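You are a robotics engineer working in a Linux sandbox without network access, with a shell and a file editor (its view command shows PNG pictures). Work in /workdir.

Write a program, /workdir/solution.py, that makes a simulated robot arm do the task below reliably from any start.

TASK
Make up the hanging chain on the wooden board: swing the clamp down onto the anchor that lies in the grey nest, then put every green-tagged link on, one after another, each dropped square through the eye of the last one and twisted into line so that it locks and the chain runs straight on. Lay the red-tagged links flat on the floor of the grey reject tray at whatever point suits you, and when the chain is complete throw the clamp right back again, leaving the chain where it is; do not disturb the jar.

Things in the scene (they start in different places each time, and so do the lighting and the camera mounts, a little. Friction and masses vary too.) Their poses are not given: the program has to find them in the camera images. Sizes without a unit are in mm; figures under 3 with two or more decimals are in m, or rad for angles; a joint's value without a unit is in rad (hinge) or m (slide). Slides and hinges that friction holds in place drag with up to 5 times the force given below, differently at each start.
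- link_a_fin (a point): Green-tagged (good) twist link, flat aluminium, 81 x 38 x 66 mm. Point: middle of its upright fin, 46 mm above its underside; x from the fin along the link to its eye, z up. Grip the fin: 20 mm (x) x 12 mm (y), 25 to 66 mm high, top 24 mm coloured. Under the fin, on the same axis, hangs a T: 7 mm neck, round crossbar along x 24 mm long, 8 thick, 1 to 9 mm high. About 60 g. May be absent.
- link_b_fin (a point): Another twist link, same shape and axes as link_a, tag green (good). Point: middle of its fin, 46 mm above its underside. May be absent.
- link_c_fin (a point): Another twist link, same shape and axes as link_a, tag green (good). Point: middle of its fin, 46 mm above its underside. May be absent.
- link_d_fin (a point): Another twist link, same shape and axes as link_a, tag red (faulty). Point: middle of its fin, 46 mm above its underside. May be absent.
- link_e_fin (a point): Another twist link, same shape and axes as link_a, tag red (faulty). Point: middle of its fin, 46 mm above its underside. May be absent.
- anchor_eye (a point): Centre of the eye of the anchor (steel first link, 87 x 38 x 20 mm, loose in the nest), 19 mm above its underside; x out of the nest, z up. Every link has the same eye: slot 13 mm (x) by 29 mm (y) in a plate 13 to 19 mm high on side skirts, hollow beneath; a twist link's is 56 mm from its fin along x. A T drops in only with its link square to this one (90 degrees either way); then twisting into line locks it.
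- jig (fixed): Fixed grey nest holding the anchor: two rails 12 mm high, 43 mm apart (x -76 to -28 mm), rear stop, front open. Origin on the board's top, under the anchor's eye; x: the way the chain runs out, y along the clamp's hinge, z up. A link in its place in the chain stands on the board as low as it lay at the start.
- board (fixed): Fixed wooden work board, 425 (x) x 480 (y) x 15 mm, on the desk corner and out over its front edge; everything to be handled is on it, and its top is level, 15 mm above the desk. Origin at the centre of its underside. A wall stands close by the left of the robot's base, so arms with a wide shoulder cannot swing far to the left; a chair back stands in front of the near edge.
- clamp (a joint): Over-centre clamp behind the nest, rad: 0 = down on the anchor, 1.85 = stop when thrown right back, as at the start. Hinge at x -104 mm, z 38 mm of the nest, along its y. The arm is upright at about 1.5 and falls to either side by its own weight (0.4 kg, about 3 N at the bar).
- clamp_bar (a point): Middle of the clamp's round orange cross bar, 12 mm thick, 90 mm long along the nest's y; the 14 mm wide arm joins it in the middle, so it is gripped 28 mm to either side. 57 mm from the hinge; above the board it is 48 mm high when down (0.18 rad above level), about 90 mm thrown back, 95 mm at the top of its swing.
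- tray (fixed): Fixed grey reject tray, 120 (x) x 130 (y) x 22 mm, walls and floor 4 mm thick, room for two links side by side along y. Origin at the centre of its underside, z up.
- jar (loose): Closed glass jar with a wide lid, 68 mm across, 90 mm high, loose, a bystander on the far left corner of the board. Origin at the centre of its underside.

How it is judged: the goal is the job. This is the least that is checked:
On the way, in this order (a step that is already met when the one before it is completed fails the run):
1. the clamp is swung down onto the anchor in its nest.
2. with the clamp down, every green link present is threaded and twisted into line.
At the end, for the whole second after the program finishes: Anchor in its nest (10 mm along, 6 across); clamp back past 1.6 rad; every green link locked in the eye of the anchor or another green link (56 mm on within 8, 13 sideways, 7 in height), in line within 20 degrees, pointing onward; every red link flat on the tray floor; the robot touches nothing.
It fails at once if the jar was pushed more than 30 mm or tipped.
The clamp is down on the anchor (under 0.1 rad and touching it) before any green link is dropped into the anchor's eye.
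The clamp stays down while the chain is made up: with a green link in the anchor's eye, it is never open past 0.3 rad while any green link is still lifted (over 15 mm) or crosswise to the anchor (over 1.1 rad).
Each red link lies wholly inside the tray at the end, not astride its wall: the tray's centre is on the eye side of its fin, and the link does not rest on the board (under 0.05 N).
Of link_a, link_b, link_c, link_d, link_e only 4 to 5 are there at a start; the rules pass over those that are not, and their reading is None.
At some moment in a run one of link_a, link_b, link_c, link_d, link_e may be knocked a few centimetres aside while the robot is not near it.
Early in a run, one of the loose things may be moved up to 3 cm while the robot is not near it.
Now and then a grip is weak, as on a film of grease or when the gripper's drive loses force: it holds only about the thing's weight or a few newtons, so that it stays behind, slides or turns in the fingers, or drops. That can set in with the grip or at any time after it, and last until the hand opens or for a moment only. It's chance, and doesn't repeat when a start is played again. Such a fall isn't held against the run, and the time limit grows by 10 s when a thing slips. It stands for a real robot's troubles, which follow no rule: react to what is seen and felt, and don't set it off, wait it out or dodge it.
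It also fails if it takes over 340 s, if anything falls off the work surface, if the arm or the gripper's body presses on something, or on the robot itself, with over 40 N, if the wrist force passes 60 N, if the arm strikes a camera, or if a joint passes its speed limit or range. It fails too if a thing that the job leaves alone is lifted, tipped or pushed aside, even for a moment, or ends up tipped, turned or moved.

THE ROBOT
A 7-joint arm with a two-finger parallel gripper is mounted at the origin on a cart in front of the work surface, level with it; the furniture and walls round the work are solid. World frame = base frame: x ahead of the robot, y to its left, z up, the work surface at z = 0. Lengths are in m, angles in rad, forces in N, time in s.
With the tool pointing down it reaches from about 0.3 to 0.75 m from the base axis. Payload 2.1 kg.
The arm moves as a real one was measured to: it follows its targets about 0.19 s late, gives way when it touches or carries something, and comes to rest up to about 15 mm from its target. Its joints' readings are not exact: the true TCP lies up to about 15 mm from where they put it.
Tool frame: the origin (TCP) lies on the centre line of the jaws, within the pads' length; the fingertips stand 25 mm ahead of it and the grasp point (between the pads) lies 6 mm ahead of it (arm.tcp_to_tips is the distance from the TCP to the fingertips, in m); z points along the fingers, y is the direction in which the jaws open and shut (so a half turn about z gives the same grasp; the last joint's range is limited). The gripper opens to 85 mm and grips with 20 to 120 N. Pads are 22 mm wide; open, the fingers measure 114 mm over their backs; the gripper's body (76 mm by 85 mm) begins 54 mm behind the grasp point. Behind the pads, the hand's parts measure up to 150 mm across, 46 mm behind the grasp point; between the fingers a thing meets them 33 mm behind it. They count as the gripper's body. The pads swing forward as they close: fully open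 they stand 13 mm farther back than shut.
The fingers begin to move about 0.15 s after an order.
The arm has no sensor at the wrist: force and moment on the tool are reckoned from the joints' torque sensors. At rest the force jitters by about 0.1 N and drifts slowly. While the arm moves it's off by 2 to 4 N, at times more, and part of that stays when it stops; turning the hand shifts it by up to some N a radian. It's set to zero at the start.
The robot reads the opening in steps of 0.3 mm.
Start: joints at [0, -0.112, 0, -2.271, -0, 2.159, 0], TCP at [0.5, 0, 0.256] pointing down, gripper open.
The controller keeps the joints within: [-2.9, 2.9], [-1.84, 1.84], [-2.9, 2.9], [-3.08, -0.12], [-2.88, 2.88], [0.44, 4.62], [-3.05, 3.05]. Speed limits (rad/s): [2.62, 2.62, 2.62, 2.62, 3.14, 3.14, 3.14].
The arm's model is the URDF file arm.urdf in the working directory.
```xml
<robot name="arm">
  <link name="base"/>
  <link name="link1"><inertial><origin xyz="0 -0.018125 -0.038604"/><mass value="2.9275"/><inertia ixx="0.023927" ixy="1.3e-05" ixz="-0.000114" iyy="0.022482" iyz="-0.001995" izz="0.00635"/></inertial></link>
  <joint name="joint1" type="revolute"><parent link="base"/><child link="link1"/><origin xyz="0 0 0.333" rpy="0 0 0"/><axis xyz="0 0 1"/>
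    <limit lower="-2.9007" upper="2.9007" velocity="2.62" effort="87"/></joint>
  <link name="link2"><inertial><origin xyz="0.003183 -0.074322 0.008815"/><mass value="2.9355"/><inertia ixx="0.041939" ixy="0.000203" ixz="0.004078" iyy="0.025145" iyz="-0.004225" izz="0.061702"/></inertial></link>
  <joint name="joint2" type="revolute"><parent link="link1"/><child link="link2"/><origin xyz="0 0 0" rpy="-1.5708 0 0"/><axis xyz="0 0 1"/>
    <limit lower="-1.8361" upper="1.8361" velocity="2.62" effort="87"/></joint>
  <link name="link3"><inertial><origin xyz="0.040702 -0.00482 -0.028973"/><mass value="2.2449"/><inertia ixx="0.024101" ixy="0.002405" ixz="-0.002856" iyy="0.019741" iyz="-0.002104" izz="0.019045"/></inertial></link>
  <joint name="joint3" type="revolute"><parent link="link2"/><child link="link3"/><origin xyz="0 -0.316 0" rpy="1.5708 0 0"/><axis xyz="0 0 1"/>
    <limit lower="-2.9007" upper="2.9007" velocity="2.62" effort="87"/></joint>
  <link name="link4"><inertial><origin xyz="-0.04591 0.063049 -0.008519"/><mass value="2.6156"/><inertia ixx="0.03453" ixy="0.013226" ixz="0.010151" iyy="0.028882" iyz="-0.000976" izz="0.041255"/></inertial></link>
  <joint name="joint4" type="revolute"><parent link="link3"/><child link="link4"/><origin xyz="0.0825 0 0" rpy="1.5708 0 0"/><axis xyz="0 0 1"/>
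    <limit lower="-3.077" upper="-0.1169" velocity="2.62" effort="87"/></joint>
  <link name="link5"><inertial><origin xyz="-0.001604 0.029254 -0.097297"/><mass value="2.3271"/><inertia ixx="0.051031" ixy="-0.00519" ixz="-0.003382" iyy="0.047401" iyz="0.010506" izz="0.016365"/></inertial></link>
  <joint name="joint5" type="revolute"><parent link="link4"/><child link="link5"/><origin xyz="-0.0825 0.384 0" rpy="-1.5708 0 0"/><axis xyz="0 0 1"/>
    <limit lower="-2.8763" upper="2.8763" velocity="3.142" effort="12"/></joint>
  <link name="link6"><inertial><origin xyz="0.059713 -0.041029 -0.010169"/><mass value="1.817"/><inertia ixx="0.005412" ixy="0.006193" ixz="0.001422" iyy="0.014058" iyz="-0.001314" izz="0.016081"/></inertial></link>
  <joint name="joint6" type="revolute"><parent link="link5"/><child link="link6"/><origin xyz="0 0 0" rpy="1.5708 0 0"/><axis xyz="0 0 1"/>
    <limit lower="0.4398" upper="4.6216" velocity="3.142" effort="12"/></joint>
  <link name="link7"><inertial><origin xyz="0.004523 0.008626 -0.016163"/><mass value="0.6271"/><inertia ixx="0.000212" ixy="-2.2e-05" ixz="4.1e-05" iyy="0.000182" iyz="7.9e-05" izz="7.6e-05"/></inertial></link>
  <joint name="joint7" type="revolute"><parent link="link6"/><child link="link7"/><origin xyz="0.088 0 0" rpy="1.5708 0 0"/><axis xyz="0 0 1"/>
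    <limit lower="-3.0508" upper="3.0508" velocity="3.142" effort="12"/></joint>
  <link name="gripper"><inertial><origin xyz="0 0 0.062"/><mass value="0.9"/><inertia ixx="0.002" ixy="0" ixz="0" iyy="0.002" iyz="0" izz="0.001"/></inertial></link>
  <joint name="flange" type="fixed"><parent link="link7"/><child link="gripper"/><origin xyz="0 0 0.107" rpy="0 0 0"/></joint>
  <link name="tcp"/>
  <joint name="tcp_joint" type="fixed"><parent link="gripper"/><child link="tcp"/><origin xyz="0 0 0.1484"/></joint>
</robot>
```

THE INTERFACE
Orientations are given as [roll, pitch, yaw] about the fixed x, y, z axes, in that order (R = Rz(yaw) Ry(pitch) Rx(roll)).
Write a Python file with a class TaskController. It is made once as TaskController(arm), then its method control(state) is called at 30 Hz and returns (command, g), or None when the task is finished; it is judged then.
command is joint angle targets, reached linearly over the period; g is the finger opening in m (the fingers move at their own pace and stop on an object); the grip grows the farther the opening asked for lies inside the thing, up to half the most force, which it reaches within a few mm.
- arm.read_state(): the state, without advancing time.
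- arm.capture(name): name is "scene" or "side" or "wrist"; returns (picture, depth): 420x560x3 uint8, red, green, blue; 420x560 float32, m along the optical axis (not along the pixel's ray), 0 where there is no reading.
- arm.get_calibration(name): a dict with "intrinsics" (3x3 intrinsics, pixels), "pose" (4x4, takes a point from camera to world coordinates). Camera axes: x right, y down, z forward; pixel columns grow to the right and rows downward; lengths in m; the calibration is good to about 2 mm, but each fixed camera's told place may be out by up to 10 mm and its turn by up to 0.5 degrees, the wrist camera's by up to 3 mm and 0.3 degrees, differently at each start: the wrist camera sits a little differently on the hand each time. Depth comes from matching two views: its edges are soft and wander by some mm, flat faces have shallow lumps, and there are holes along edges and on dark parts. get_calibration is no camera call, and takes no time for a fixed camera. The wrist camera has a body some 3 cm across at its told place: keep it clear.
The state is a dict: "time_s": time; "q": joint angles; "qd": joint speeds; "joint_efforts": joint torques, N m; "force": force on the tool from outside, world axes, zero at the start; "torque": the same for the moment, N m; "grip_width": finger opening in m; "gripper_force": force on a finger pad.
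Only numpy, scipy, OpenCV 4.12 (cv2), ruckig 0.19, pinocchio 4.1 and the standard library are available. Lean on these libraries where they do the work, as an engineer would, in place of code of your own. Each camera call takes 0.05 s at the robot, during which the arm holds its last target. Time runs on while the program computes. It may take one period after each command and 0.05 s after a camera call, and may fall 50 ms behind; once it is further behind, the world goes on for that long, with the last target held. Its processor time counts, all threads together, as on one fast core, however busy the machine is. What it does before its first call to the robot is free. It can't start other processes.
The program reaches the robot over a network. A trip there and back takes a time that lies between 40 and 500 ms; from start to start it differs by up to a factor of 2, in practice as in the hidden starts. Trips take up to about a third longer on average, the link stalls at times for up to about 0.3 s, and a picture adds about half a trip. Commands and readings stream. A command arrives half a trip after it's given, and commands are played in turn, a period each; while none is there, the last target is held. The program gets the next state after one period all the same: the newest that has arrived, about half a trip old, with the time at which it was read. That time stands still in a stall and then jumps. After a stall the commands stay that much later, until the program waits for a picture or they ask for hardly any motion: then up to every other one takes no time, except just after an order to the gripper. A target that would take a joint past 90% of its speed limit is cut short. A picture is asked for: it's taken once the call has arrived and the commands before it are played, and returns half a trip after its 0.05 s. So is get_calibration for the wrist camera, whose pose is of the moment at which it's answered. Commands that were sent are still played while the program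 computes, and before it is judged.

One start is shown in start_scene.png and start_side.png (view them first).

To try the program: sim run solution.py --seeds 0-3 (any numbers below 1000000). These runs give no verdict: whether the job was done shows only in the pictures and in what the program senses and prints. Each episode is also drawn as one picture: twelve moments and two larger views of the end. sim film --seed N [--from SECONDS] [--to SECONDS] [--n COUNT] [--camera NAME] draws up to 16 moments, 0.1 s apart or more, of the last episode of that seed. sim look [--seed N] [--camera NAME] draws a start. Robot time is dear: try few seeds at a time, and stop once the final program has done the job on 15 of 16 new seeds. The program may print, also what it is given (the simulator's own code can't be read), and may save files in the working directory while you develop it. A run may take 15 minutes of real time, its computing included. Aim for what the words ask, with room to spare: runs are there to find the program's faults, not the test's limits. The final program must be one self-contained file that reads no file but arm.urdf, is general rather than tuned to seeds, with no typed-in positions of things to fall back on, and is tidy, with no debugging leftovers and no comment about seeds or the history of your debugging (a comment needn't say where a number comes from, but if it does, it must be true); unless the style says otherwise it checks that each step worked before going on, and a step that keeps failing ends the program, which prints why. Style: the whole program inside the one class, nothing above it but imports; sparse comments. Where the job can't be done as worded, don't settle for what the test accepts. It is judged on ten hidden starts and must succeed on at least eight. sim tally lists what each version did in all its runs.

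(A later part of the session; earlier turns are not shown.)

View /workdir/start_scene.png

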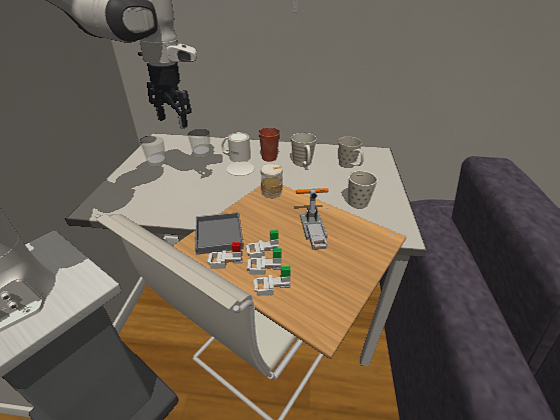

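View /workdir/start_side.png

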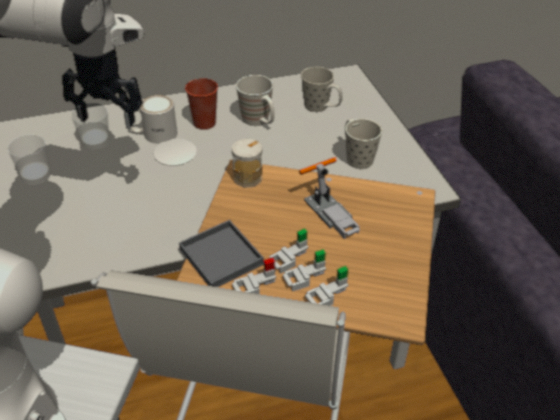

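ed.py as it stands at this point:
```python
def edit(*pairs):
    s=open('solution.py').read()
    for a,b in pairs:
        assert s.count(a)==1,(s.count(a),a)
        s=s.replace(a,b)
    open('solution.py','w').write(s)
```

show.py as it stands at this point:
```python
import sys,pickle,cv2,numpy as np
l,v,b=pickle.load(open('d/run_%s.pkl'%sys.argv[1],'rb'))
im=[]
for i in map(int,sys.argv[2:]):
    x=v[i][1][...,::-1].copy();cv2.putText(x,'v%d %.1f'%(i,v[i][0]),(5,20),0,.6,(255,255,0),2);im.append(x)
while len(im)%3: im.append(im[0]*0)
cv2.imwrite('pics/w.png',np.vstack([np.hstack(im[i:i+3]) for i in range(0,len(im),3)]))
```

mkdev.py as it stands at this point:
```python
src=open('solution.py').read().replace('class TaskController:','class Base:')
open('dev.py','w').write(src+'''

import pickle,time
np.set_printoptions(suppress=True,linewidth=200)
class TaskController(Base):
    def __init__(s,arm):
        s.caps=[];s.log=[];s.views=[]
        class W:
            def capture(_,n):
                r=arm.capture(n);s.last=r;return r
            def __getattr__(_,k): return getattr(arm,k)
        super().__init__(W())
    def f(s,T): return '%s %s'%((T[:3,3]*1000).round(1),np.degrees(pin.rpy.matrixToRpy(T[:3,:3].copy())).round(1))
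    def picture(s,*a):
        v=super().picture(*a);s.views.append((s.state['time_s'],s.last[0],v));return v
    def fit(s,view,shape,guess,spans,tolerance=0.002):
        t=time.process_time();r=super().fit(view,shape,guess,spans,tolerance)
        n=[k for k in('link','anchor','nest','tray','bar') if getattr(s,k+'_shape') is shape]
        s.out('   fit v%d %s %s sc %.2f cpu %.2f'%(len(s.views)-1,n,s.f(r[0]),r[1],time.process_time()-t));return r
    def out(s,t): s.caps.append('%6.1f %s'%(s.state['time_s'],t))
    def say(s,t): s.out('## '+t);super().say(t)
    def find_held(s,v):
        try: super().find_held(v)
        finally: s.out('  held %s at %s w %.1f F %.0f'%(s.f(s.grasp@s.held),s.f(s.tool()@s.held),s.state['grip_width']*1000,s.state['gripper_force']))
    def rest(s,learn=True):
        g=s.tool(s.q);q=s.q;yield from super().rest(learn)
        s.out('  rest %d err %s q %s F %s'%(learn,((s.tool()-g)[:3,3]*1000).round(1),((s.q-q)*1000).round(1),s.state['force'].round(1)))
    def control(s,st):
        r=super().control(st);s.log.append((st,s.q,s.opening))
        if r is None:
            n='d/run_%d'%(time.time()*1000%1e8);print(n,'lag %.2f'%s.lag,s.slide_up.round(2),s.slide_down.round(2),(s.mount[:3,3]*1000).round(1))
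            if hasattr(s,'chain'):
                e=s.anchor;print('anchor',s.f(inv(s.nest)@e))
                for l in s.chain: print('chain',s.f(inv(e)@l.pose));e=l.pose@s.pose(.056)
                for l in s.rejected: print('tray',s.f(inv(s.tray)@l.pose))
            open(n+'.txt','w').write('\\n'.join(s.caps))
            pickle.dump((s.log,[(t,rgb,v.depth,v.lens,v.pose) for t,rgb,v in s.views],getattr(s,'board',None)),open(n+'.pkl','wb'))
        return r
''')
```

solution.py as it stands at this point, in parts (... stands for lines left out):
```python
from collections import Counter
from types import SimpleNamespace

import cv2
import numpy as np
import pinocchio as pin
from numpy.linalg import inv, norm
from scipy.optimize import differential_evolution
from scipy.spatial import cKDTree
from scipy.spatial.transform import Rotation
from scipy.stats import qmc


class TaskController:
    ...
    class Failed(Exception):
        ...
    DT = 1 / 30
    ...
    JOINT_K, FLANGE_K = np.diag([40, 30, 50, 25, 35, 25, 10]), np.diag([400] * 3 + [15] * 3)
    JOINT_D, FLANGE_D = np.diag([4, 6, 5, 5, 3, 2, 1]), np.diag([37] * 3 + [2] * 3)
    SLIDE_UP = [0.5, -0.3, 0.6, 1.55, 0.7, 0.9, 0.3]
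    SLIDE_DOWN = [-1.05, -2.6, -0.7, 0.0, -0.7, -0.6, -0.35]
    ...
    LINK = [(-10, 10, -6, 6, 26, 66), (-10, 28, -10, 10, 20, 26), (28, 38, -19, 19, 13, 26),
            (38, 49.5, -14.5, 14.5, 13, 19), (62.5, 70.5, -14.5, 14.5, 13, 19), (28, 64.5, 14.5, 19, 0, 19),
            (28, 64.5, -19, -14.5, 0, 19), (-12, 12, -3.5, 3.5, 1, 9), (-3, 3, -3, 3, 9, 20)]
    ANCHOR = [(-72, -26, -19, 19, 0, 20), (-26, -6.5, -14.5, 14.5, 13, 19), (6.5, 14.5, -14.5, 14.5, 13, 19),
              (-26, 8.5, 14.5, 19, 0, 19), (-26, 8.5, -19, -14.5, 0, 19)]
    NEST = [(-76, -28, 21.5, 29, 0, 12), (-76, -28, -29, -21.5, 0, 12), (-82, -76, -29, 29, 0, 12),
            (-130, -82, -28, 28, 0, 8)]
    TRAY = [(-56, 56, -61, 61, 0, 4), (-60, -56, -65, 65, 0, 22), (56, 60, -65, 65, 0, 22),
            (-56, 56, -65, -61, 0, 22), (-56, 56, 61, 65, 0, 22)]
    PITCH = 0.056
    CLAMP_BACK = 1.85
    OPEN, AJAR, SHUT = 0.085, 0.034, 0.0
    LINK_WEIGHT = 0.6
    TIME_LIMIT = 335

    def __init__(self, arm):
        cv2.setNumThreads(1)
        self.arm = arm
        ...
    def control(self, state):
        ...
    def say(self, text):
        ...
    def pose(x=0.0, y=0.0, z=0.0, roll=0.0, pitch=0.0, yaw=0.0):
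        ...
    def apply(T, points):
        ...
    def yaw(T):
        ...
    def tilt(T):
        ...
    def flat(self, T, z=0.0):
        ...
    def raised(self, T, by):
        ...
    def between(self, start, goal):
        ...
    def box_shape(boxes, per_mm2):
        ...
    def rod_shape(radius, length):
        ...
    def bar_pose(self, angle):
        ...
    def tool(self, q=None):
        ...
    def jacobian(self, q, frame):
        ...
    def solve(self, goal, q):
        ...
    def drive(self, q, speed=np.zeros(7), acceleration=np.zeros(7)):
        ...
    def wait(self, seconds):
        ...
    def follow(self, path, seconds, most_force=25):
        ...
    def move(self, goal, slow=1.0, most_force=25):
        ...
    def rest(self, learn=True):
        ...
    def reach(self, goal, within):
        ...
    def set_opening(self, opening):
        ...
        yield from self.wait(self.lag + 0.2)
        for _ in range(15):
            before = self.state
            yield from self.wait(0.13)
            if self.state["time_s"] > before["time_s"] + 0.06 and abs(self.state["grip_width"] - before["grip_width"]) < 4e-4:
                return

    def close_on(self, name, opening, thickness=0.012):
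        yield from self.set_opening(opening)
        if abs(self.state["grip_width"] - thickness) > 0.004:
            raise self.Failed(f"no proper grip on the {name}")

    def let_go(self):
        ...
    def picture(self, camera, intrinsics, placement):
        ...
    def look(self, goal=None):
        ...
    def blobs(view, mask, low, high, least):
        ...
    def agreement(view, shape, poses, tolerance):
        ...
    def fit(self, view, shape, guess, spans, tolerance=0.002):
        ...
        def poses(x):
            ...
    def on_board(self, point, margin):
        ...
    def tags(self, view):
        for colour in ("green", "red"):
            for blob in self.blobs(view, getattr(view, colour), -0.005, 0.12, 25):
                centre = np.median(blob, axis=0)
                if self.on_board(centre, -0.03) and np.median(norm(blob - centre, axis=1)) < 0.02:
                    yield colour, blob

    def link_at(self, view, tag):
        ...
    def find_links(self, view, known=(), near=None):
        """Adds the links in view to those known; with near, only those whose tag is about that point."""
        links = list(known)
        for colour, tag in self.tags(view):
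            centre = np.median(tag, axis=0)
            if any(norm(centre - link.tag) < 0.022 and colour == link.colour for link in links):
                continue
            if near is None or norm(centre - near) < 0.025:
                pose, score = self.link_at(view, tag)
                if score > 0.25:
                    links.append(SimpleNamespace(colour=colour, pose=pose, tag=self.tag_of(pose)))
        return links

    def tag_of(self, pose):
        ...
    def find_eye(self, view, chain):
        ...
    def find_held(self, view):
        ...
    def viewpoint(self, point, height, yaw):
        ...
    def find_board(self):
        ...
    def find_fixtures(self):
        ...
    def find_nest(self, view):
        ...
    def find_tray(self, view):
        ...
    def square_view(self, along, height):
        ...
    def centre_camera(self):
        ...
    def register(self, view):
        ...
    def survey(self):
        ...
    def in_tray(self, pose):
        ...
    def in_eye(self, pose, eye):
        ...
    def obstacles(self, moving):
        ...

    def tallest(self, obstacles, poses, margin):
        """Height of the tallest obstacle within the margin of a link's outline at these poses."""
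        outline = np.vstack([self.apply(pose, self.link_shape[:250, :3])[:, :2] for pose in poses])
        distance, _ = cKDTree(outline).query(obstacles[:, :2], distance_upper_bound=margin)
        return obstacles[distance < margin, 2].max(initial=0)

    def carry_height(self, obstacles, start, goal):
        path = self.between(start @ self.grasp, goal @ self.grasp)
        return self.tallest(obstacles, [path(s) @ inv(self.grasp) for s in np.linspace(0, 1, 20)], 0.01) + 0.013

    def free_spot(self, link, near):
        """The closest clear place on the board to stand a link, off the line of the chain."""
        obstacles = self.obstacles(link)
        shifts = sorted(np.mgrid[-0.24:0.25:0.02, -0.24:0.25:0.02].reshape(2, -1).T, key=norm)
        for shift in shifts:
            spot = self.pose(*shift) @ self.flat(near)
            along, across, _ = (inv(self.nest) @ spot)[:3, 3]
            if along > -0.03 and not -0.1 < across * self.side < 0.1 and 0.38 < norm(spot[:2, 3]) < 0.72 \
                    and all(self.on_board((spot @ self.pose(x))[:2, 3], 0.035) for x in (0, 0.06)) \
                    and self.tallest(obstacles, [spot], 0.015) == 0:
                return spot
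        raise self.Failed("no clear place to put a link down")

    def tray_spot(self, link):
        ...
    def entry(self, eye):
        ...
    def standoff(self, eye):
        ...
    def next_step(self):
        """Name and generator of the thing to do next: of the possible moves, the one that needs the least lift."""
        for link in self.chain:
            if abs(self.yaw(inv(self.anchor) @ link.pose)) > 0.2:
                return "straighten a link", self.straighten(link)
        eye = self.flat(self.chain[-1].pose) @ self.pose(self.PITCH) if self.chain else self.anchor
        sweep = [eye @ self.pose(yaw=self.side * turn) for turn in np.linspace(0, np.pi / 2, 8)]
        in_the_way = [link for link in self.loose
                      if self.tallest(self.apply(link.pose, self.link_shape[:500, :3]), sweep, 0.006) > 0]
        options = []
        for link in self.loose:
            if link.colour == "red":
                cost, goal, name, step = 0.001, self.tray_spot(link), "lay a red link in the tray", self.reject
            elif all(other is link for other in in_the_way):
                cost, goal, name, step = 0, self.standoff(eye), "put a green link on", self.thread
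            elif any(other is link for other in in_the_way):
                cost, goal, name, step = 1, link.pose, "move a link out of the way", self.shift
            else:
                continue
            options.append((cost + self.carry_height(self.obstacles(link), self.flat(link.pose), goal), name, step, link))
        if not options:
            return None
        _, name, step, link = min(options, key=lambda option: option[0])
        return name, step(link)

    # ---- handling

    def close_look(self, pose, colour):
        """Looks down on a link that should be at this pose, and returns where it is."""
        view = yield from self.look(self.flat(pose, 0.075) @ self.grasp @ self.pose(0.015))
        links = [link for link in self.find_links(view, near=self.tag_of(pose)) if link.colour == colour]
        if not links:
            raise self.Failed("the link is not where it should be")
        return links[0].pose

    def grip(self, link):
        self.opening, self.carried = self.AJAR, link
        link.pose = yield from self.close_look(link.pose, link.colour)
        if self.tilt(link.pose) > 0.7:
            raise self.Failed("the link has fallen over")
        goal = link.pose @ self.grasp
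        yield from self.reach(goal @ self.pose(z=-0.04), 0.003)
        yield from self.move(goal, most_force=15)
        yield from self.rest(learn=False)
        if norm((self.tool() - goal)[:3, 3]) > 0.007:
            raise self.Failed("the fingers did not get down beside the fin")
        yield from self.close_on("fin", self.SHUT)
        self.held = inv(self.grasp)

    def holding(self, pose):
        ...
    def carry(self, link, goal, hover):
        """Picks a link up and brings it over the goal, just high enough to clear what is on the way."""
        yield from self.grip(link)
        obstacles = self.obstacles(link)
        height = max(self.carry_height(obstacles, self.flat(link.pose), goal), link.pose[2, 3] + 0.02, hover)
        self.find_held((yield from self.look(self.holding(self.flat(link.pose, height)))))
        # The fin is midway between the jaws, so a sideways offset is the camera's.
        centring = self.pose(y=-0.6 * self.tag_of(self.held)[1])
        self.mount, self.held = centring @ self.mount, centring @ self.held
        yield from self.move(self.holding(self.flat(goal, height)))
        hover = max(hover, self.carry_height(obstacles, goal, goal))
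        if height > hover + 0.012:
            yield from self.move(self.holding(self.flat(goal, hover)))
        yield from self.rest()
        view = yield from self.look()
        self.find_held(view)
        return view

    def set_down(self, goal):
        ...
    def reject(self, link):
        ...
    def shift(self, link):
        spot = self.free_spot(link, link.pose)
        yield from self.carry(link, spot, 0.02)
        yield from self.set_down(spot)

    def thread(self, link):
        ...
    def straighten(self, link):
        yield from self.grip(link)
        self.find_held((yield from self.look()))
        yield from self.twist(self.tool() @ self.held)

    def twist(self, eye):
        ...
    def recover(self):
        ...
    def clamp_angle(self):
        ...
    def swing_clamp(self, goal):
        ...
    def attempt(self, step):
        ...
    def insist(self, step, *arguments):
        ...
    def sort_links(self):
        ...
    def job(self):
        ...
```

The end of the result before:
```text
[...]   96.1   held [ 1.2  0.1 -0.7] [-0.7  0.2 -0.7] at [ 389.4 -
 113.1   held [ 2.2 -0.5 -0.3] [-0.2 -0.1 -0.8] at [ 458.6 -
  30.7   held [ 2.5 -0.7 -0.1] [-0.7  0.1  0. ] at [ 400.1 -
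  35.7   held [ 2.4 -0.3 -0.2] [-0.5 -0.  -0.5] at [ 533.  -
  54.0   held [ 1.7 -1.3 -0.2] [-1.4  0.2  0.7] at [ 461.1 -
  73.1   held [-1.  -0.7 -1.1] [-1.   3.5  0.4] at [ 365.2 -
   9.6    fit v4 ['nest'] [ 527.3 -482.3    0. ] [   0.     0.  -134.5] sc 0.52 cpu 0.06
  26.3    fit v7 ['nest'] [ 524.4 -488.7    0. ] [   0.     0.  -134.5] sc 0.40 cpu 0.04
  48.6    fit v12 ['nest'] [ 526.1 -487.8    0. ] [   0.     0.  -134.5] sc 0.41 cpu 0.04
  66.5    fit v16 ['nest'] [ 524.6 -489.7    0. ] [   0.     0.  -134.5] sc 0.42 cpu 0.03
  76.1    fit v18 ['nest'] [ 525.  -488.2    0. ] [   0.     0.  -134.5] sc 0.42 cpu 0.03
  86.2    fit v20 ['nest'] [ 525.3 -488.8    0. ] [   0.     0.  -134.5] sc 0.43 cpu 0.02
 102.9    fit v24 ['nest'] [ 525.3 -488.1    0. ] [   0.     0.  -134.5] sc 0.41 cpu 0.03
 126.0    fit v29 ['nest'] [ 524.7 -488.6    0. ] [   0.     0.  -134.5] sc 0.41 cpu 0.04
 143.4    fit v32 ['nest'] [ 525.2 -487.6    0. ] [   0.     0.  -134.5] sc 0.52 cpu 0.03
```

```bash
cd /workdir; python3 - <<'E'
from ed import edit
edit(("0.085, 0.034, 0.0","0.085, 0.03, 0.0"),
('''    def carry_height(self''','''    def clearance(self, obstacles, tool, opening):
        """Distance from the fingers, their linkage, the hand and the camera to the nearest obstacle."""
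        backs = opening / 2 + 0.0145
        centres = np.array([[0, 0, 0.005], [0, 0, -0.022], [0, 0, -0.055], [0, 0, -0.1], self.mount[:3, 3]])
        halves = np.array([[0.011, backs, 0.02], [0.02, backs + 0.015, 0.01], [0.02, 0.075, 0.025],
                           [0.038, 0.043, 0.052], [0.02, 0.02, 0.02]])
        return norm(np.maximum(abs(self.apply(inv(tool), obstacles)[:, None] - centres) - halves, 0), axis=2).min()

    def side_grip(self, link):
        """The usual grasp and the widest opening that the neighbours leave room for, or None."""
        obstacles = self.obstacles(link)
        for opening in (self.AJAR, 0.025, 0.02):
            if self.clearance(obstacles, link.pose @ self.grasp, opening) > 0.003:
                return self.grasp, opening
        return None

    def any_grip(self, link):
        """The grasp and opening with the most room, be it on the fin's sides or on its ends."""
        obstacles, heading = self.obstacles(link), link.pose[:2, 3] / norm(link.pose[:2, 3])
        grips = [(self.grasp @ self.pose(x), 0.02) for x in (0, -0.007, 0.007)]
        grips += [(self.grasp @ self.pose(z=-0.005, yaw=turn), 0.03) for turn in (np.pi / 2, -np.pi / 2)]
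        grips = [grip for grip in grips if (link.pose @ grip[0])[:2, 0] @ heading > -0.9]
        return max(grips, key=lambda grip: min(self.clearance(obstacles, link.pose @ grip[0], grip[1]), 0.008))

    def carry_height(self'''),
("self.tallest(obstacles, [spot], 0.015) == 0:",
 "self.tallest(obstacles, [spot], 0.015) == 0 \\\n                    and self.clearance(obstacles, spot @ self.grasp, self.AJAR) > 0.008:"),
('''                continue
            options.append(''','''                continue
            if self.side_grip(link) is None:
                cost, goal, name, step = 1, link.pose, "move a link clear of its neighbour", self.shift
            options.append('''),
('''        links = [link for link in self.find_links(view, near=self.tag_of(pose)) if link.colour == colour]
        if not links:
            raise self.Failed("the link is not where it should be")
        return links[0].pose
''','''        seen = self.find_links(view, near=link.tag)
        for known in self.links:
            matches = [other for other in seen if other.colour == known.colour and norm(other.tag - known.tag) < 0.015]
            if matches:
                match = min(matches, key=lambda other: norm(other.tag - known.tag))
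                known.pose, known.tag = match.pose, match.tag
            elif known is link:
                raise self.Failed("the link is no longer where it was")
'''),
('''    def close_look(self, pose, colour):
        """Looks down on a link that should be at this pose, and returns where it is."""
        view = yield from self.look(self.flat(pose, 0.075) @ self.grasp @ self.pose(0.015))
''','''    def close_look(self, link):
        """Looks down on a link, and updates its pose and its neighbours'."""
        view = yield from self.look(self.flat(link.pose, 0.075) @ self.grasp @ self.pose(0.025))
'''),
("norm(centre - near) < 0.025","norm(centre - near) < 0.05"),
('''    def grip(self, link):
        self.opening, self.carried = self.AJAR, link
        link.pose = yield from self.close_look(link.pose, link.colour)
''','''    def grip(self, link, choose):
        self.opening, self.carried = self.AJAR, link
        yield from self.close_look(link)
'''),
('''        goal = link.pose @ self.grasp
        yield from self.reach(goal @ self.pose(z=-0.04), 0.003)
''','''        grasp, self.opening = choose(link) or (self.grasp, 0.019)
        goal = link.pose @ grasp
        yield from self.reach(goal @ self.pose(z=-0.04), 0.0015)
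'''),
('''self.close_on("fin", self.SHUT)
        self.held = inv(self.grasp)''','''self.close_on("fin", self.SHUT, abs(grasp[:2, 1]) @ [0.02, 0.012])
        self.held = inv(grasp)'''),
("opening, thickness=0.012)","opening, thickness)"),
("0.0105)","0.0105, 0.012)"),
('''        yield from self.grip(link)
        obstacles''','''        yield from self.grip(link, self.side_grip)
        obstacles'''),
("self.grip(link)\n        self.find_held","self.grip(link, self.side_grip)\n        self.find_held"),
('''        yield from self.carry(link, spot, 0.02)
''','''        yield from self.grip(link, self.any_grip)
        height = self.carry_height(self.obstacles(link), self.flat(link.pose), spot)
        for pose in (link.pose, spot):
            yield from self.move(self.holding(self.flat(pose, height)))
'''),
('''            if any(norm(centre - link.tag) < 0.022 and colour == link.colour for link in links):
                continue
            if near is None or norm(centre - near) < 0.05:
                pose, score = self.link_at(view, tag)
                if score > 0.25:
                    links.append(SimpleNamespace(colour=colour, pose=pose, tag=self.tag_of(pose)))
''','''            if any(norm(centre - link.tag) < 0.016 and colour == link.colour for link in links):
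                continue
            if near is None or norm(centre - near) < 0.05:
                pose, score = self.link_at(view, tag)
                if score > 0.25 and all(norm(self.tag_of(pose) - link.tag) > 0.011 for link in links):
                    links.append(SimpleNamespace(colour=colour, pose=pose, tag=self.tag_of(pose)))
'''),
('''                centre = np.median(blob, axis=0)
                if self.on_board(centre, -0.03) and np.median(norm(blob - centre, axis=1)) < 0.02:
                    yield colour, blob
''','''                # Neighbouring tags may overlap in the picture, but their tops stay apart.
                tops = blob[abs(blob[:, 2] - 0.067) < 0.005]
                groups = fclusterdata(tops, 0.004, "distance") if len(tops) > 50 else np.zeros(0, int)
                parts = [tops[groups == i] for i in np.flatnonzero(np.bincount(groups) >= 25)]
                for tag in parts if len(parts) > 1 else [blob]:
                    centre = np.median(tag, axis=0)
                    if self.on_board(centre, -0.03) and np.median(norm(tag - centre, axis=1)) < 0.02:
                        yield colour, tag
'''),
("from scipy.optimize","from scipy.cluster.hierarchy import fclusterdata\nfrom scipy.optimize"),
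)
E
cat >> mkdev.py <<'E'
open('inj.py','w').write(open('dev.py').read().replace('class TaskController(Base)','class Dev(Base)')+'''
class TaskController(Dev):
    n=0;t0=None
    def close_on(s,name,*a):
        yield from super().close_on(name,*a)
        if name=='fin':
            s.n+=1;s.t0=None
            if s.n%2 and s.n<9:
                r=np.random.default_rng(int(abs(s.state['q'][0])*1e7))
                s.t0=s.state['time_s']+r.uniform(.8,5.5);s.w=r.choice([.0118,.0125,.014]);s.dur=r.choice([.1,.15,.6])
                s.say('INJECT at %.1f w %.4f for %.2f'%(s.t0,s.w,s.dur))
    def control(s,st):
        r=super().control(st)
        if r and s.t0 and r[1]==0 and 0<st['time_s']-s.t0<s.dur+.1: return r[0],s.w
        return r
''')
E
python3 mkdev.py; (sim run dev.py --seeds 7 > o1.txt; sim run inj.py --seeds 8-11 > o2.txt); cat o1.txt o2.txt
```

```text
seed 7: ran (152.04 s, 3.08 s of it while the program computed)
  peaks (forces smoothed over 0.04 s; joint_speed as a share of its limit): {'wrist_N': 12.01, 'joint_speed': 0.51}
  printed:
    [  8.4 s] swing the clamp down
    [ 23.7 s] put a green link on
    [ 44.6 s] put a green link on
    [ 65.8 s] lay a red link in the tray
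    [ 81.8 s] move a link clear of its neighbour
    [ 97.7 s] put a green link on
    [118.4 s] lay a red link in the tray
    [133.7 s] throw the clamp back
    [150.1 s] done: 3 green on the chain, 2 red in the tray
    d/run_20183337 lag 0.23 [ 0.52 -0.27  0.6   1.61  0.81  0.91  0.29] [-1.09 -2.5  -0.7   0.17 -0.75 -0.56 -0.33] [ -80.7   15.1 -116.6]
    anchor [-0.7  0.2  0. ] [ 0.  0. -0.]
    chain [-0.8  1.5 -0.7] [ 0.   0.  -0.3]
    chain [-0.7  1.8 -0.3] [ 0.   0.  -0.1]
    chain [-1.4  0.3  0.1] [ 0.   0.  -0.6]
    tray [-30.7 -26.4   3.3] [ 0.   0.  -0.3]
    tray [-28.7  30.4   3.3] [ 0.   0.  -1.4]
seed 7 drawn, picture: /workdir/pics/film_18_7.png
1 run
seed 8: ran (145.33 s, 2.41 s of it while the program computed)
  peaks (forces smoothed over 0.04 s; joint_speed as a share of its limit): {'wrist_N': 13.66, 'joint_speed': 0.48}
  printed:
    [  9.6 s] swing the clamp down
    [ 26.3 s] put a green link on
    [ 32.8 s] INJECT at 36.4 w 0.0118 for 0.10
    [ 39.5 s] the T did not drop in
    [ 54.2 s] lay a red link in the tray
    [ 71.8 s] move a link clear of its neighbour
    [ 79.6 s] INJECT at 84.3 w 0.0140 for 0.10
    [ 87.6 s] put a green link on
    [110.1 s] lay a red link in the tray
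    [116.9 s] INJECT at 120.4 w 0.0125 for 0.15
    [121.6 s] the link slipped out of the fingers
    [126.0 s] throw the clamp back
    [143.2 s] done: 2 green on the chain, 2 red in the tray
    d/run_20555915 lag 0.33 [ 0.54 -0.3   0.6   1.61  0.79  0.91  0.29] [-1.13 -2.59 -0.7   0.23 -0.76 -0.57 -0.33] [ -80.8   15.  -116.6]
    anchor [ 2.2 -1.1  0. ] [ 0.   0.  -1.3]
    chain [ 0.6  1.1 -0.5] [ 0.   0.  -0.6]
    chain [ 0.4  1.7 -0.5] [ 0.   0.  -0.3]
    tray [-30.1 -27.1   3.4] [ 0.  -0.   0.1]
    tray [-40.9  28.7   3.3] [ 0.   0.  -0.6]
seed 9: ran (156.95 s, 1.97 s of it while the program computed)
  peaks (forces smoothed over 0.04 s; joint_speed as a share of its limit): {'wrist_N': 14.57, 'joint_speed': 0.51}
  printed:
    [  9.3 s] swing the clamp down
    [ 25.1 s] put a green link on
    [ 31.7 s] INJECT at 37.0 w 0.0118 for 0.15
    [ 47.2 s] put a green link on
    [ 69.5 s] lay a red link in the tray
    [ 76.1 s] INJECT at 77.5 w 0.0125 for 0.60
    [ 78.6 s] the link slipped out of the fingers
    [ 83.3 s] lay a red link in the tray
    [100.7 s] put a green link on
    [107.2 s] INJECT at 108.3 w 0.0140 for 0.10
    [109.3 s] the link slipped out of the fingers
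    [114.1 s] put a green link on
    [136.9 s] throw the clamp back
    [154.9 s] done: 3 green on the chain, 1 red in the tray
    d/run_20582404 lag 0.31 [ 0.48 -0.43  0.6   1.6   0.79  0.9   0.29] [-1.1  -2.58 -0.7   0.18 -0.77 -0.58 -0.33] [ -79.4   17.3 -116.6]
    anchor [0.5 0.6 0. ] [ 0.  -0.   0.3]
    chain [ 0.8  2.3 -0.9] [ 0.   0.  -0.5]
    chain [0.9 1.1 0.4] [ 0.  -0.   1.1]
    chain [ 1.   0.5 -0.1] [ 0.  0. -2.]
    tray [-29.9 -28.2   3.3] [ 0. -0.  1.]
seed 10: ran (119.32 s, 2.04 s of it while the program computed)
  peaks (forces smoothed over 0.04 s; joint_speed as a share of its limit): {'wrist_N': 11.64, 'joint_speed': 0.47}
  printed:
    [  9.2 s] swing the clamp down
    [ 24.6 s] lay a red link in the tray
    [ 31.1 s] INJECT at 34.5 w 0.0125 for 0.60
    [ 41.1 s] lay a red link in the tray
    [ 57.2 s] put a green link on
    [ 63.5 s] INJECT at 67.5 w 0.0118 for 0.60
    [ 78.7 s] put a green link on
    [100.8 s] throw the clamp back
    [117.5 s] done: 2 green on the chain, 2 red in the tray
    d/run_20552638 lag 0.28 [ 0.49 -0.24  0.6   1.61  0.81  0.91  0.29] [-1.1  -2.57 -0.7   0.2  -0.74 -0.56 -0.33] [ -81.7   13.9 -116.6]
    anchor [-0.4 -1.4  0. ] [ 0.  -0.   0.4]
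    chain [ 1.6 -0.1 -0.5] [ 0.  -0.   0.7]
    chain [ 1.2  0.8 -0.1] [ 0.   0.  -2.4]
    tray [-31.6 -27.9   3.2] [ 0.  -0.   1.3]
    tray [-28.   29.6   3.4] [ 0.  -0.   0.5]
seed 11: ran (76.03 s, 3.86 s of it while the program computed)
  peaks (forces smoothed over 0.04 s; joint_speed as a share of its limit): {'wrist_N': 8.92, 'joint_speed': 0.46}
  printed:
    [  9.6 s] swing the clamp down
    [ 26.1 s] put a green link on
    [ 32.9 s] INJECT at 35.9 w 0.0140 for 0.15
    [ 36.4 s] the link slid or turned in the fingers
    [ 37.1 s] while recovering: the link slipped out of the fingers
    [ 41.4 s] put a green link on
    [ 44.4 s] the link has fallen over
    [ 49.3 s] put a green link on
    [ 52.4 s] the link has fallen over
    [ 57.5 s] put a green link on
    [ 60.6 s] the link has fallen over
    [ 65.5 s] put a green link on
    [ 68.7 s] the link has fallen over
    [ 73.6 s] giving up: five tries to put a green link on came to nothing
    d/run_20394837 lag 0.34 [ 0.53 -0.25  0.6   1.55  0.76  0.88  0.28] [-1.18 -2.49 -0.7   0.23 -0.75 -0.55 -0.32] [ -82.2   17.1 -116.6]
    anchor [-1.7  1.   0. ] [ 0.   0.  -0.7]
seed 8 drawn, picture: /workdir/pics/film_22_8.png
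seed 9 drawn, picture: /workdir/pics/film_22_9.png
seed 10 drawn, picture: /workdir/pics/film_22_10.png
seed 11 drawn, picture: /workdir/pics/film_22_11.png
4 run
```

```bash
cd /workdir; awk '$1>32 && $1<50' d/run_20394837.txt; echo; awk '$1>33 && $1<45' d/run_20555915.txt; python3 show.py 20394837 10 11 12;  python3 -c "
import pickle,numpy as np,glob
l,v,b=pickle.load(open('d/run_20394837.pkl','rb'))
for s,q,g in l[::2]:
    if 35.5<s['time_s']<37.5: print(round(s['time_s'],2),g,round(s['grip_width'],4),round(s['gripper_force']),s['force'].round(1))
for f in sorted(glob.glob('d/run_1[89]*.pkl')):
    l,v,b=pickle.load(open(f,'rb'));o=[];c=[]
    for s,q,g in l:
        if g<.011: c.append(s['gripper_force'])
        elif c: o.append((round(min(c[25:])),round(max(c[25:]))));c=[]
    print(f,o)
"
```

View /workdir/pics/w.png

```text
  32.1   rest 0 err [ 0.7 -0.6  0.3] q [ 0.1  1.3  0.   3.3  0.7 -1.5 -0.3] F [ 1.2 -0.5  3.1]
  32.9 ## INJECT at 35.9 w 0.0140 for 0.15
  34.2   rest 1 err [ 0.2 -0.2  0. ] q [ 0.   0.3  0.   0.4  0.1  0.8 -0. ] F [-0.1 -1.4  0.7]
  34.2    fit v9 ['link'] [ 408.1 -450.7   31.5] [ -1.    0.1 135.8] sc 0.62 cpu 0.17
  34.2   held [ 1.9 -0.2 -0.4] [-1.1  0.  -0.4] at [ 408.1 -450.7   31.5] [ -1.    0.1 135.8] w 11.1 F 60
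  36.4   rest 1 err [ 0.6 -0.3 -0.4] q [ 0.3  2.4  0.   2.9 -0.  -0.1  0.6] F [-2.  -0.5 -0.6]
  36.4    fit v10 ['link'] [ 494.1 -514.3   21. ] [ -0.5  -5.3 123.2] sc -0.70 cpu 0.20
  36.4    fit v10 ['link'] [ 497.3 -517.6    0.2] [  1.    1.3 125.7] sc 0.65 cpu 0.07
  36.4    fit v10 ['link'] [ 498.8 -516.1   -0.5] [  0.8  -0.1 127.9] sc 0.59 cpu 0.17
  36.4   held [ -4.5  -1.4 -29. ] [-0.3  0.6  2.3] at [ 498.8 -516.1   -0.5] [  0.8  -0.1 127.9] w 11.9 F 24
  36.4 ## the link slid or turned in the fingers
  37.1 ## while recovering: the link slipped out of the fingers
  37.5   rest 0 err [ 2.3 -1.1  1.7] q [ 1.3  4.4  0.3 12.5 -1.5 -7.4  1.2] F [-1.4 -0.5 -0.5]
  41.4   rest 1 err [-0.8  0.1  0.2] q [-0.5 -2.   0.  -2.1 -0.5 -0.2 -0.7] F [ 0.7 -1.9  0.4]
  41.4    fit v11 ['nest'] [ 520.2 -497.3    0. ] [   0.    0. -144.] sc 0.40 cpu 0.03
  41.4    fit v11 ['tray'] [ 406.8 -248.9    0. ] [  0.   -0.  131.3] sc 0.79 cpu 0.05
  41.4    fit v11 ['link'] [ 457.6 -558.6  -41.5] [   0.     0.  -122.8] sc 0.11 cpu 0.05
  41.4    fit v11 ['link'] [ 487.4 -517.6   16.9] [-89.2  -1.5 145.5] sc 0.58 cpu 0.15
  41.4    fit v11 ['link'] [ 488.1 -517.    16.2] [-87.8  -1.8 145.9] sc 0.57 cpu 0.12
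  41.4    fit v11 ['link'] [ 487.4 -517.7   17. ] [-89.5  -1.5 145.4] sc 0.58 cpu 0.17
  41.4    fit v11 ['link'] [ 487.2 -516.6   15.2] [-86.1  -2.2 146.8] sc 0.56 cpu 0.14
  41.4    fit v11 ['link'] [ 487.4 -516.6   17.5] [-89.2  -0.9 147.2] sc 0.36 cpu 0.18
  41.4    fit v11 ['link'] [ 493.7 -367.    -0.6] [  0.   -0.  132.1] sc 0.44 cpu 0.11
  41.4    fit v11 ['link'] [ 478.6 -393.4   -0.7] [  0.   -0.  146.9] sc 0.42 cpu 0.13
  41.4    fit v11 ['link'] [ 367.5 -490.5   -0.9] [  0.   -0.  126.8] sc 0.49 cpu 0.10
  41.4 ## put a green link on
  44.4   rest 1 err [ 0.3 -0.1  0.2] q [ 0.1  0.1 -0.   0.5  0.3  0.2 -0.3] F [-1.8  0.4  2.5]
  44.4    fit v12 ['link'] [ 456.3 -560.5  -41.3] [   0.     0.  -124.7] sc 0.11 cpu 0.09
  44.4    fit v12 ['link'] [ 487.6 -517.6   18.3] [-90.1  -0.3 146.9] sc 0.59 cpu 0.14
  44.4    fit v12 ['link'] [ 487.1 -517.6   18. ] [-89.6  -0.5 147.1] sc 0.60 cpu 0.11
  44.4    fit v12 ['link'] [ 487.1 -517.1   17.3] [-88.8  -1.2 147.5] sc 0.59 cpu 0.12
  44.4    fit v12 ['link'] [ 480.  -518.8   -6.1] [-63.5 -11.9 149.2] sc 0.31 cpu 0.14
  44.4    fit v12 ['link'] [ 487.2 -517.1   18.1] [-89.8  -0.5 147.5] sc 0.47 cpu 0.14
  44.4 ## the link has fallen over
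  45.7   rest 0 err [ 0. -0.  0.] q [-0.  -0.  -0.   0.1  0.   0.   0. ] F [-1.8  0.5  2.1]
  49.3   rest 1 err [-0.5  0.4 -0.5] q [ 0.1 -1.8  0.  -3.6 -0.6  1.4  0.6] F [0.4 0.4 0.8]
  49.3    fit v13 ['nest'] [ 519.2 -496.5    0. ] [   0.    0. -144.] sc 0.41 cpu 0.03
  49.3    fit v13 ['tray'] [ 408.8 -249.5    0. ] [  0.   -0.  132.2] sc 0.80 cpu 0.04
  49.3    fit v13 ['link'] [ 459.4 -556.7  -41.1] [   0.     0.  -122.9] sc 0.11 cpu 0.05
  49.3    fit v13 ['link'] [ 488.2 -517.9   17. ] [-88.7  -1.3 145.6] sc 0.64 cpu 0.13
  49.3    fit v13 ['link'] [ 488.  -517.9   16.5] [-87.9  -2.  145.9] sc 0.64 cpu 0.13
  49.3    fit v13 ['link'] [ 488.  -517.9   16.3] [-87.8  -2.  145.8] sc 0.64 cpu 0.12
  49.3    fit v13 ['link'] [ 487.8 -517.9   16.3] [-87.6  -2.3 145.8] sc 0.65 cpu 0.18
  49.3    fit v13 ['link'] [ 487.9 -517.7   17.6] [-89.2  -0.9 146.3] sc 0.39 cpu 0.14
  49.3    fit v13 ['link'] [ 494.4 -367.9   -0.7] [  0.   -0.  132.5] sc 0.45 cpu 0.11
  49.3    fit v13 ['link'] [ 479.7 -394.1   -1. ] [  0.   -0.  147.3] sc 0.40 cpu 0.11
  49.3    fit v13 ['link'] [ 368.4 -491.4   -0.7] [  0.   -0.  127.1] sc 0.49 cpu 0.16
  49.3 ## put a green link on

  34.1   rest 1 err [ 0.5 -0.5  0.3] q [ 0.2  0.8  0.   2.2 -0.7 -0.7  0.2] F [-0.5  2.4 -1.8]
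  34.1    fit v9 ['link'] [ 408.  -451.6   31.7] [ -0.6   0.3 128.2] sc 0.64 cpu 0.21
  34.1   held [ 1.9 -0.2 -0.4] [-0.6  0.2 -0.5] at [ 408.  -451.6   31.7] [ -0.6   0.3 128.2] w 11.1 F 60
  36.2   rest 1 err [ 0.3 -0.  -0. ] q [ 0.2  0.4 -0.   0.7  0.2  0.1 -0.2] F [-1.8  5.5 -0.2]
  36.2    fit v10 ['link'] [ 498.8 -507.2   32.9] [ -0.1   0.  134.3] sc 0.62 cpu 0.18
  36.2   held [ 2.  -0.5 -0.5] [-0.6  0.3 -0.4] at [ 498.8 -507.2   32.9] [ -0.1   0.  134.3] w 11.1 F 60
  36.2    fit v10 ['anchor'] [ 524.5 -481.8   -0.4] [   0.     0.  -135.2] sc 0.62 cpu 0.13
  38.0   rest 1 err [-0.1  0.4  0.2] q [ 0.3 -1.7  0.  -2.7 -0.1  1.5  0.5] F [-4.5  3.1 -1.2]
  39.5   rest 0 err [-0.1  0.4  9.1] q [  0.7 -15.4   0.   -1.2   0.3 -14.9  -0.2] F [-4.3  6.3  5.7]
  39.5    fit v11 ['link'] [ 528.2 -484.4   14.4] [  0.2   5.3 135.7] sc 0.63 cpu 0.23
  39.5   held [-2.8 -0.9 -1.8] [-0.6  5.7  0.4] at [ 528.2 -484.4   14.4] [  0.2   5.3 135.7] w 11.1 F 64
  39.5 ## the T did not drop in
  41.9   rest 1 err [ 0.2 -0.1  0.1] q [ 0.2 -0.4 -0.  -0.6 -0.   1.4  0.3] F [-1.8  6.  -2.8]
  41.9    fit v12 ['link'] [ 499.1 -507.3   35.7] [ -0.4   0.1 134.5] sc 0.59 cpu 0.15
  41.9   held [-2.8 -0.9 -1.7] [-0.8  5.7  0.1] at [ 499.1 -507.3   35.7] [ -0.4   0.1 134.5] w 11.1 F 63
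  41.9    fit v12 ['anchor'] [ 524.  -482.    -0.4] [   0.     0.  -135.9] sc 0.60 cpu 0.08
  43.7   rest 1 err [ 0.1 -0.1 -0.1] q [-0.1 -0.4  0.  -1.  -0.1  1.8  0.2] F [-2.1  2.8 -0.6]
35.52 0.0 0.0111 60 [-1.9  1.  -0.6]
35.57 0.0 0.0111 60 [-2.6  2.8  0.1]
35.65 0.0 0.0111 60 [-1.9  3.2 -1.1]
35.73 0.0 0.0111 60 [-1.8  1.2 -0.1]
35.79 0.0 0.0111 60 [-2.6  0.3 -0.4]
35.83 0.0 0.0111 60 [-1.9  1.1  0.8]
35.88 0.0 0.0111 60 [-1.7  0.8  0.4]
35.96 0.0 0.0111 60 [-1.7 -1.   0.3]
36.05 0.0 0.0111 60 [-1.6 -0.6 -0.2]
36.12 0.0 0.0111 60 [-1.  -1.8 -0.2]
36.18 0.0 0.0111 60 [-1.2 -1.4 -1.1]
36.25 0.0 0.0111 60 [-1.3 -0.5 -0.7]
36.32 0.0 0.0111 60 [-1.9 -0.3 -1. ]
36.38 0.0 0.0111 60 [-2.  -0.3 -0.7]
37.07 0.0 0.0 0 [-1.7 -0.9 -1. ]
37.12 0.0 0.0 0 [-1.5 -0.7 -0.8]
37.2 0.0 0.0 0 [-1.3 -0.5 -0.9]
37.24 0.0 0.0 0 [-1.5 -0.8 -0.7]
37.29 0.0 0.0 0 [-1.4 -0.7 -0.4]
37.39 0.0 0.0 0 [-1.6 -0.7 -0.7]
37.47 0.0 0.0 0 [-1.5 -0.4 -0.3]
d/run_18443192.pkl [(23, 25), (59, 59), (11, 63), (14, 64), (59, 60), (21, 23)]
d/run_19146561.pkl [(24, 28), (59, 66), (59, 59), (59, 60), (59, 59), (23, 25)]
d/run_19156582.pkl [(24, 28), (59, 59), (59, 59), (59, 59), (59, 60), (23, 25)]
d/run_19190124.pkl [(24, 27), (59, 60), (59, 59), (59, 60), (59, 60), (23, 25)]
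d/run_19242793.pkl [(24, 27), (59, 60), (60, 60), (59, 60), (59, 60), (59, 59), (22, 25)]
d/run_19484699.pkl [(24, 27), (19, 63), (4, 64), (60, 60), (59, 59), (23, 25)]
d/run_19570426.pkl [(23, 26), (59, 60), (59, 60), (59, 60), (60, 60), (60, 60), (21, 24)]
d/run_19596720.pkl [(24, 27), (59, 60), (59, 60), (59, 60), (59, 59), (22, 24)]
d/run_19603383.pkl [(24, 26), (59, 60), (60, 60), (7, 64)]
```

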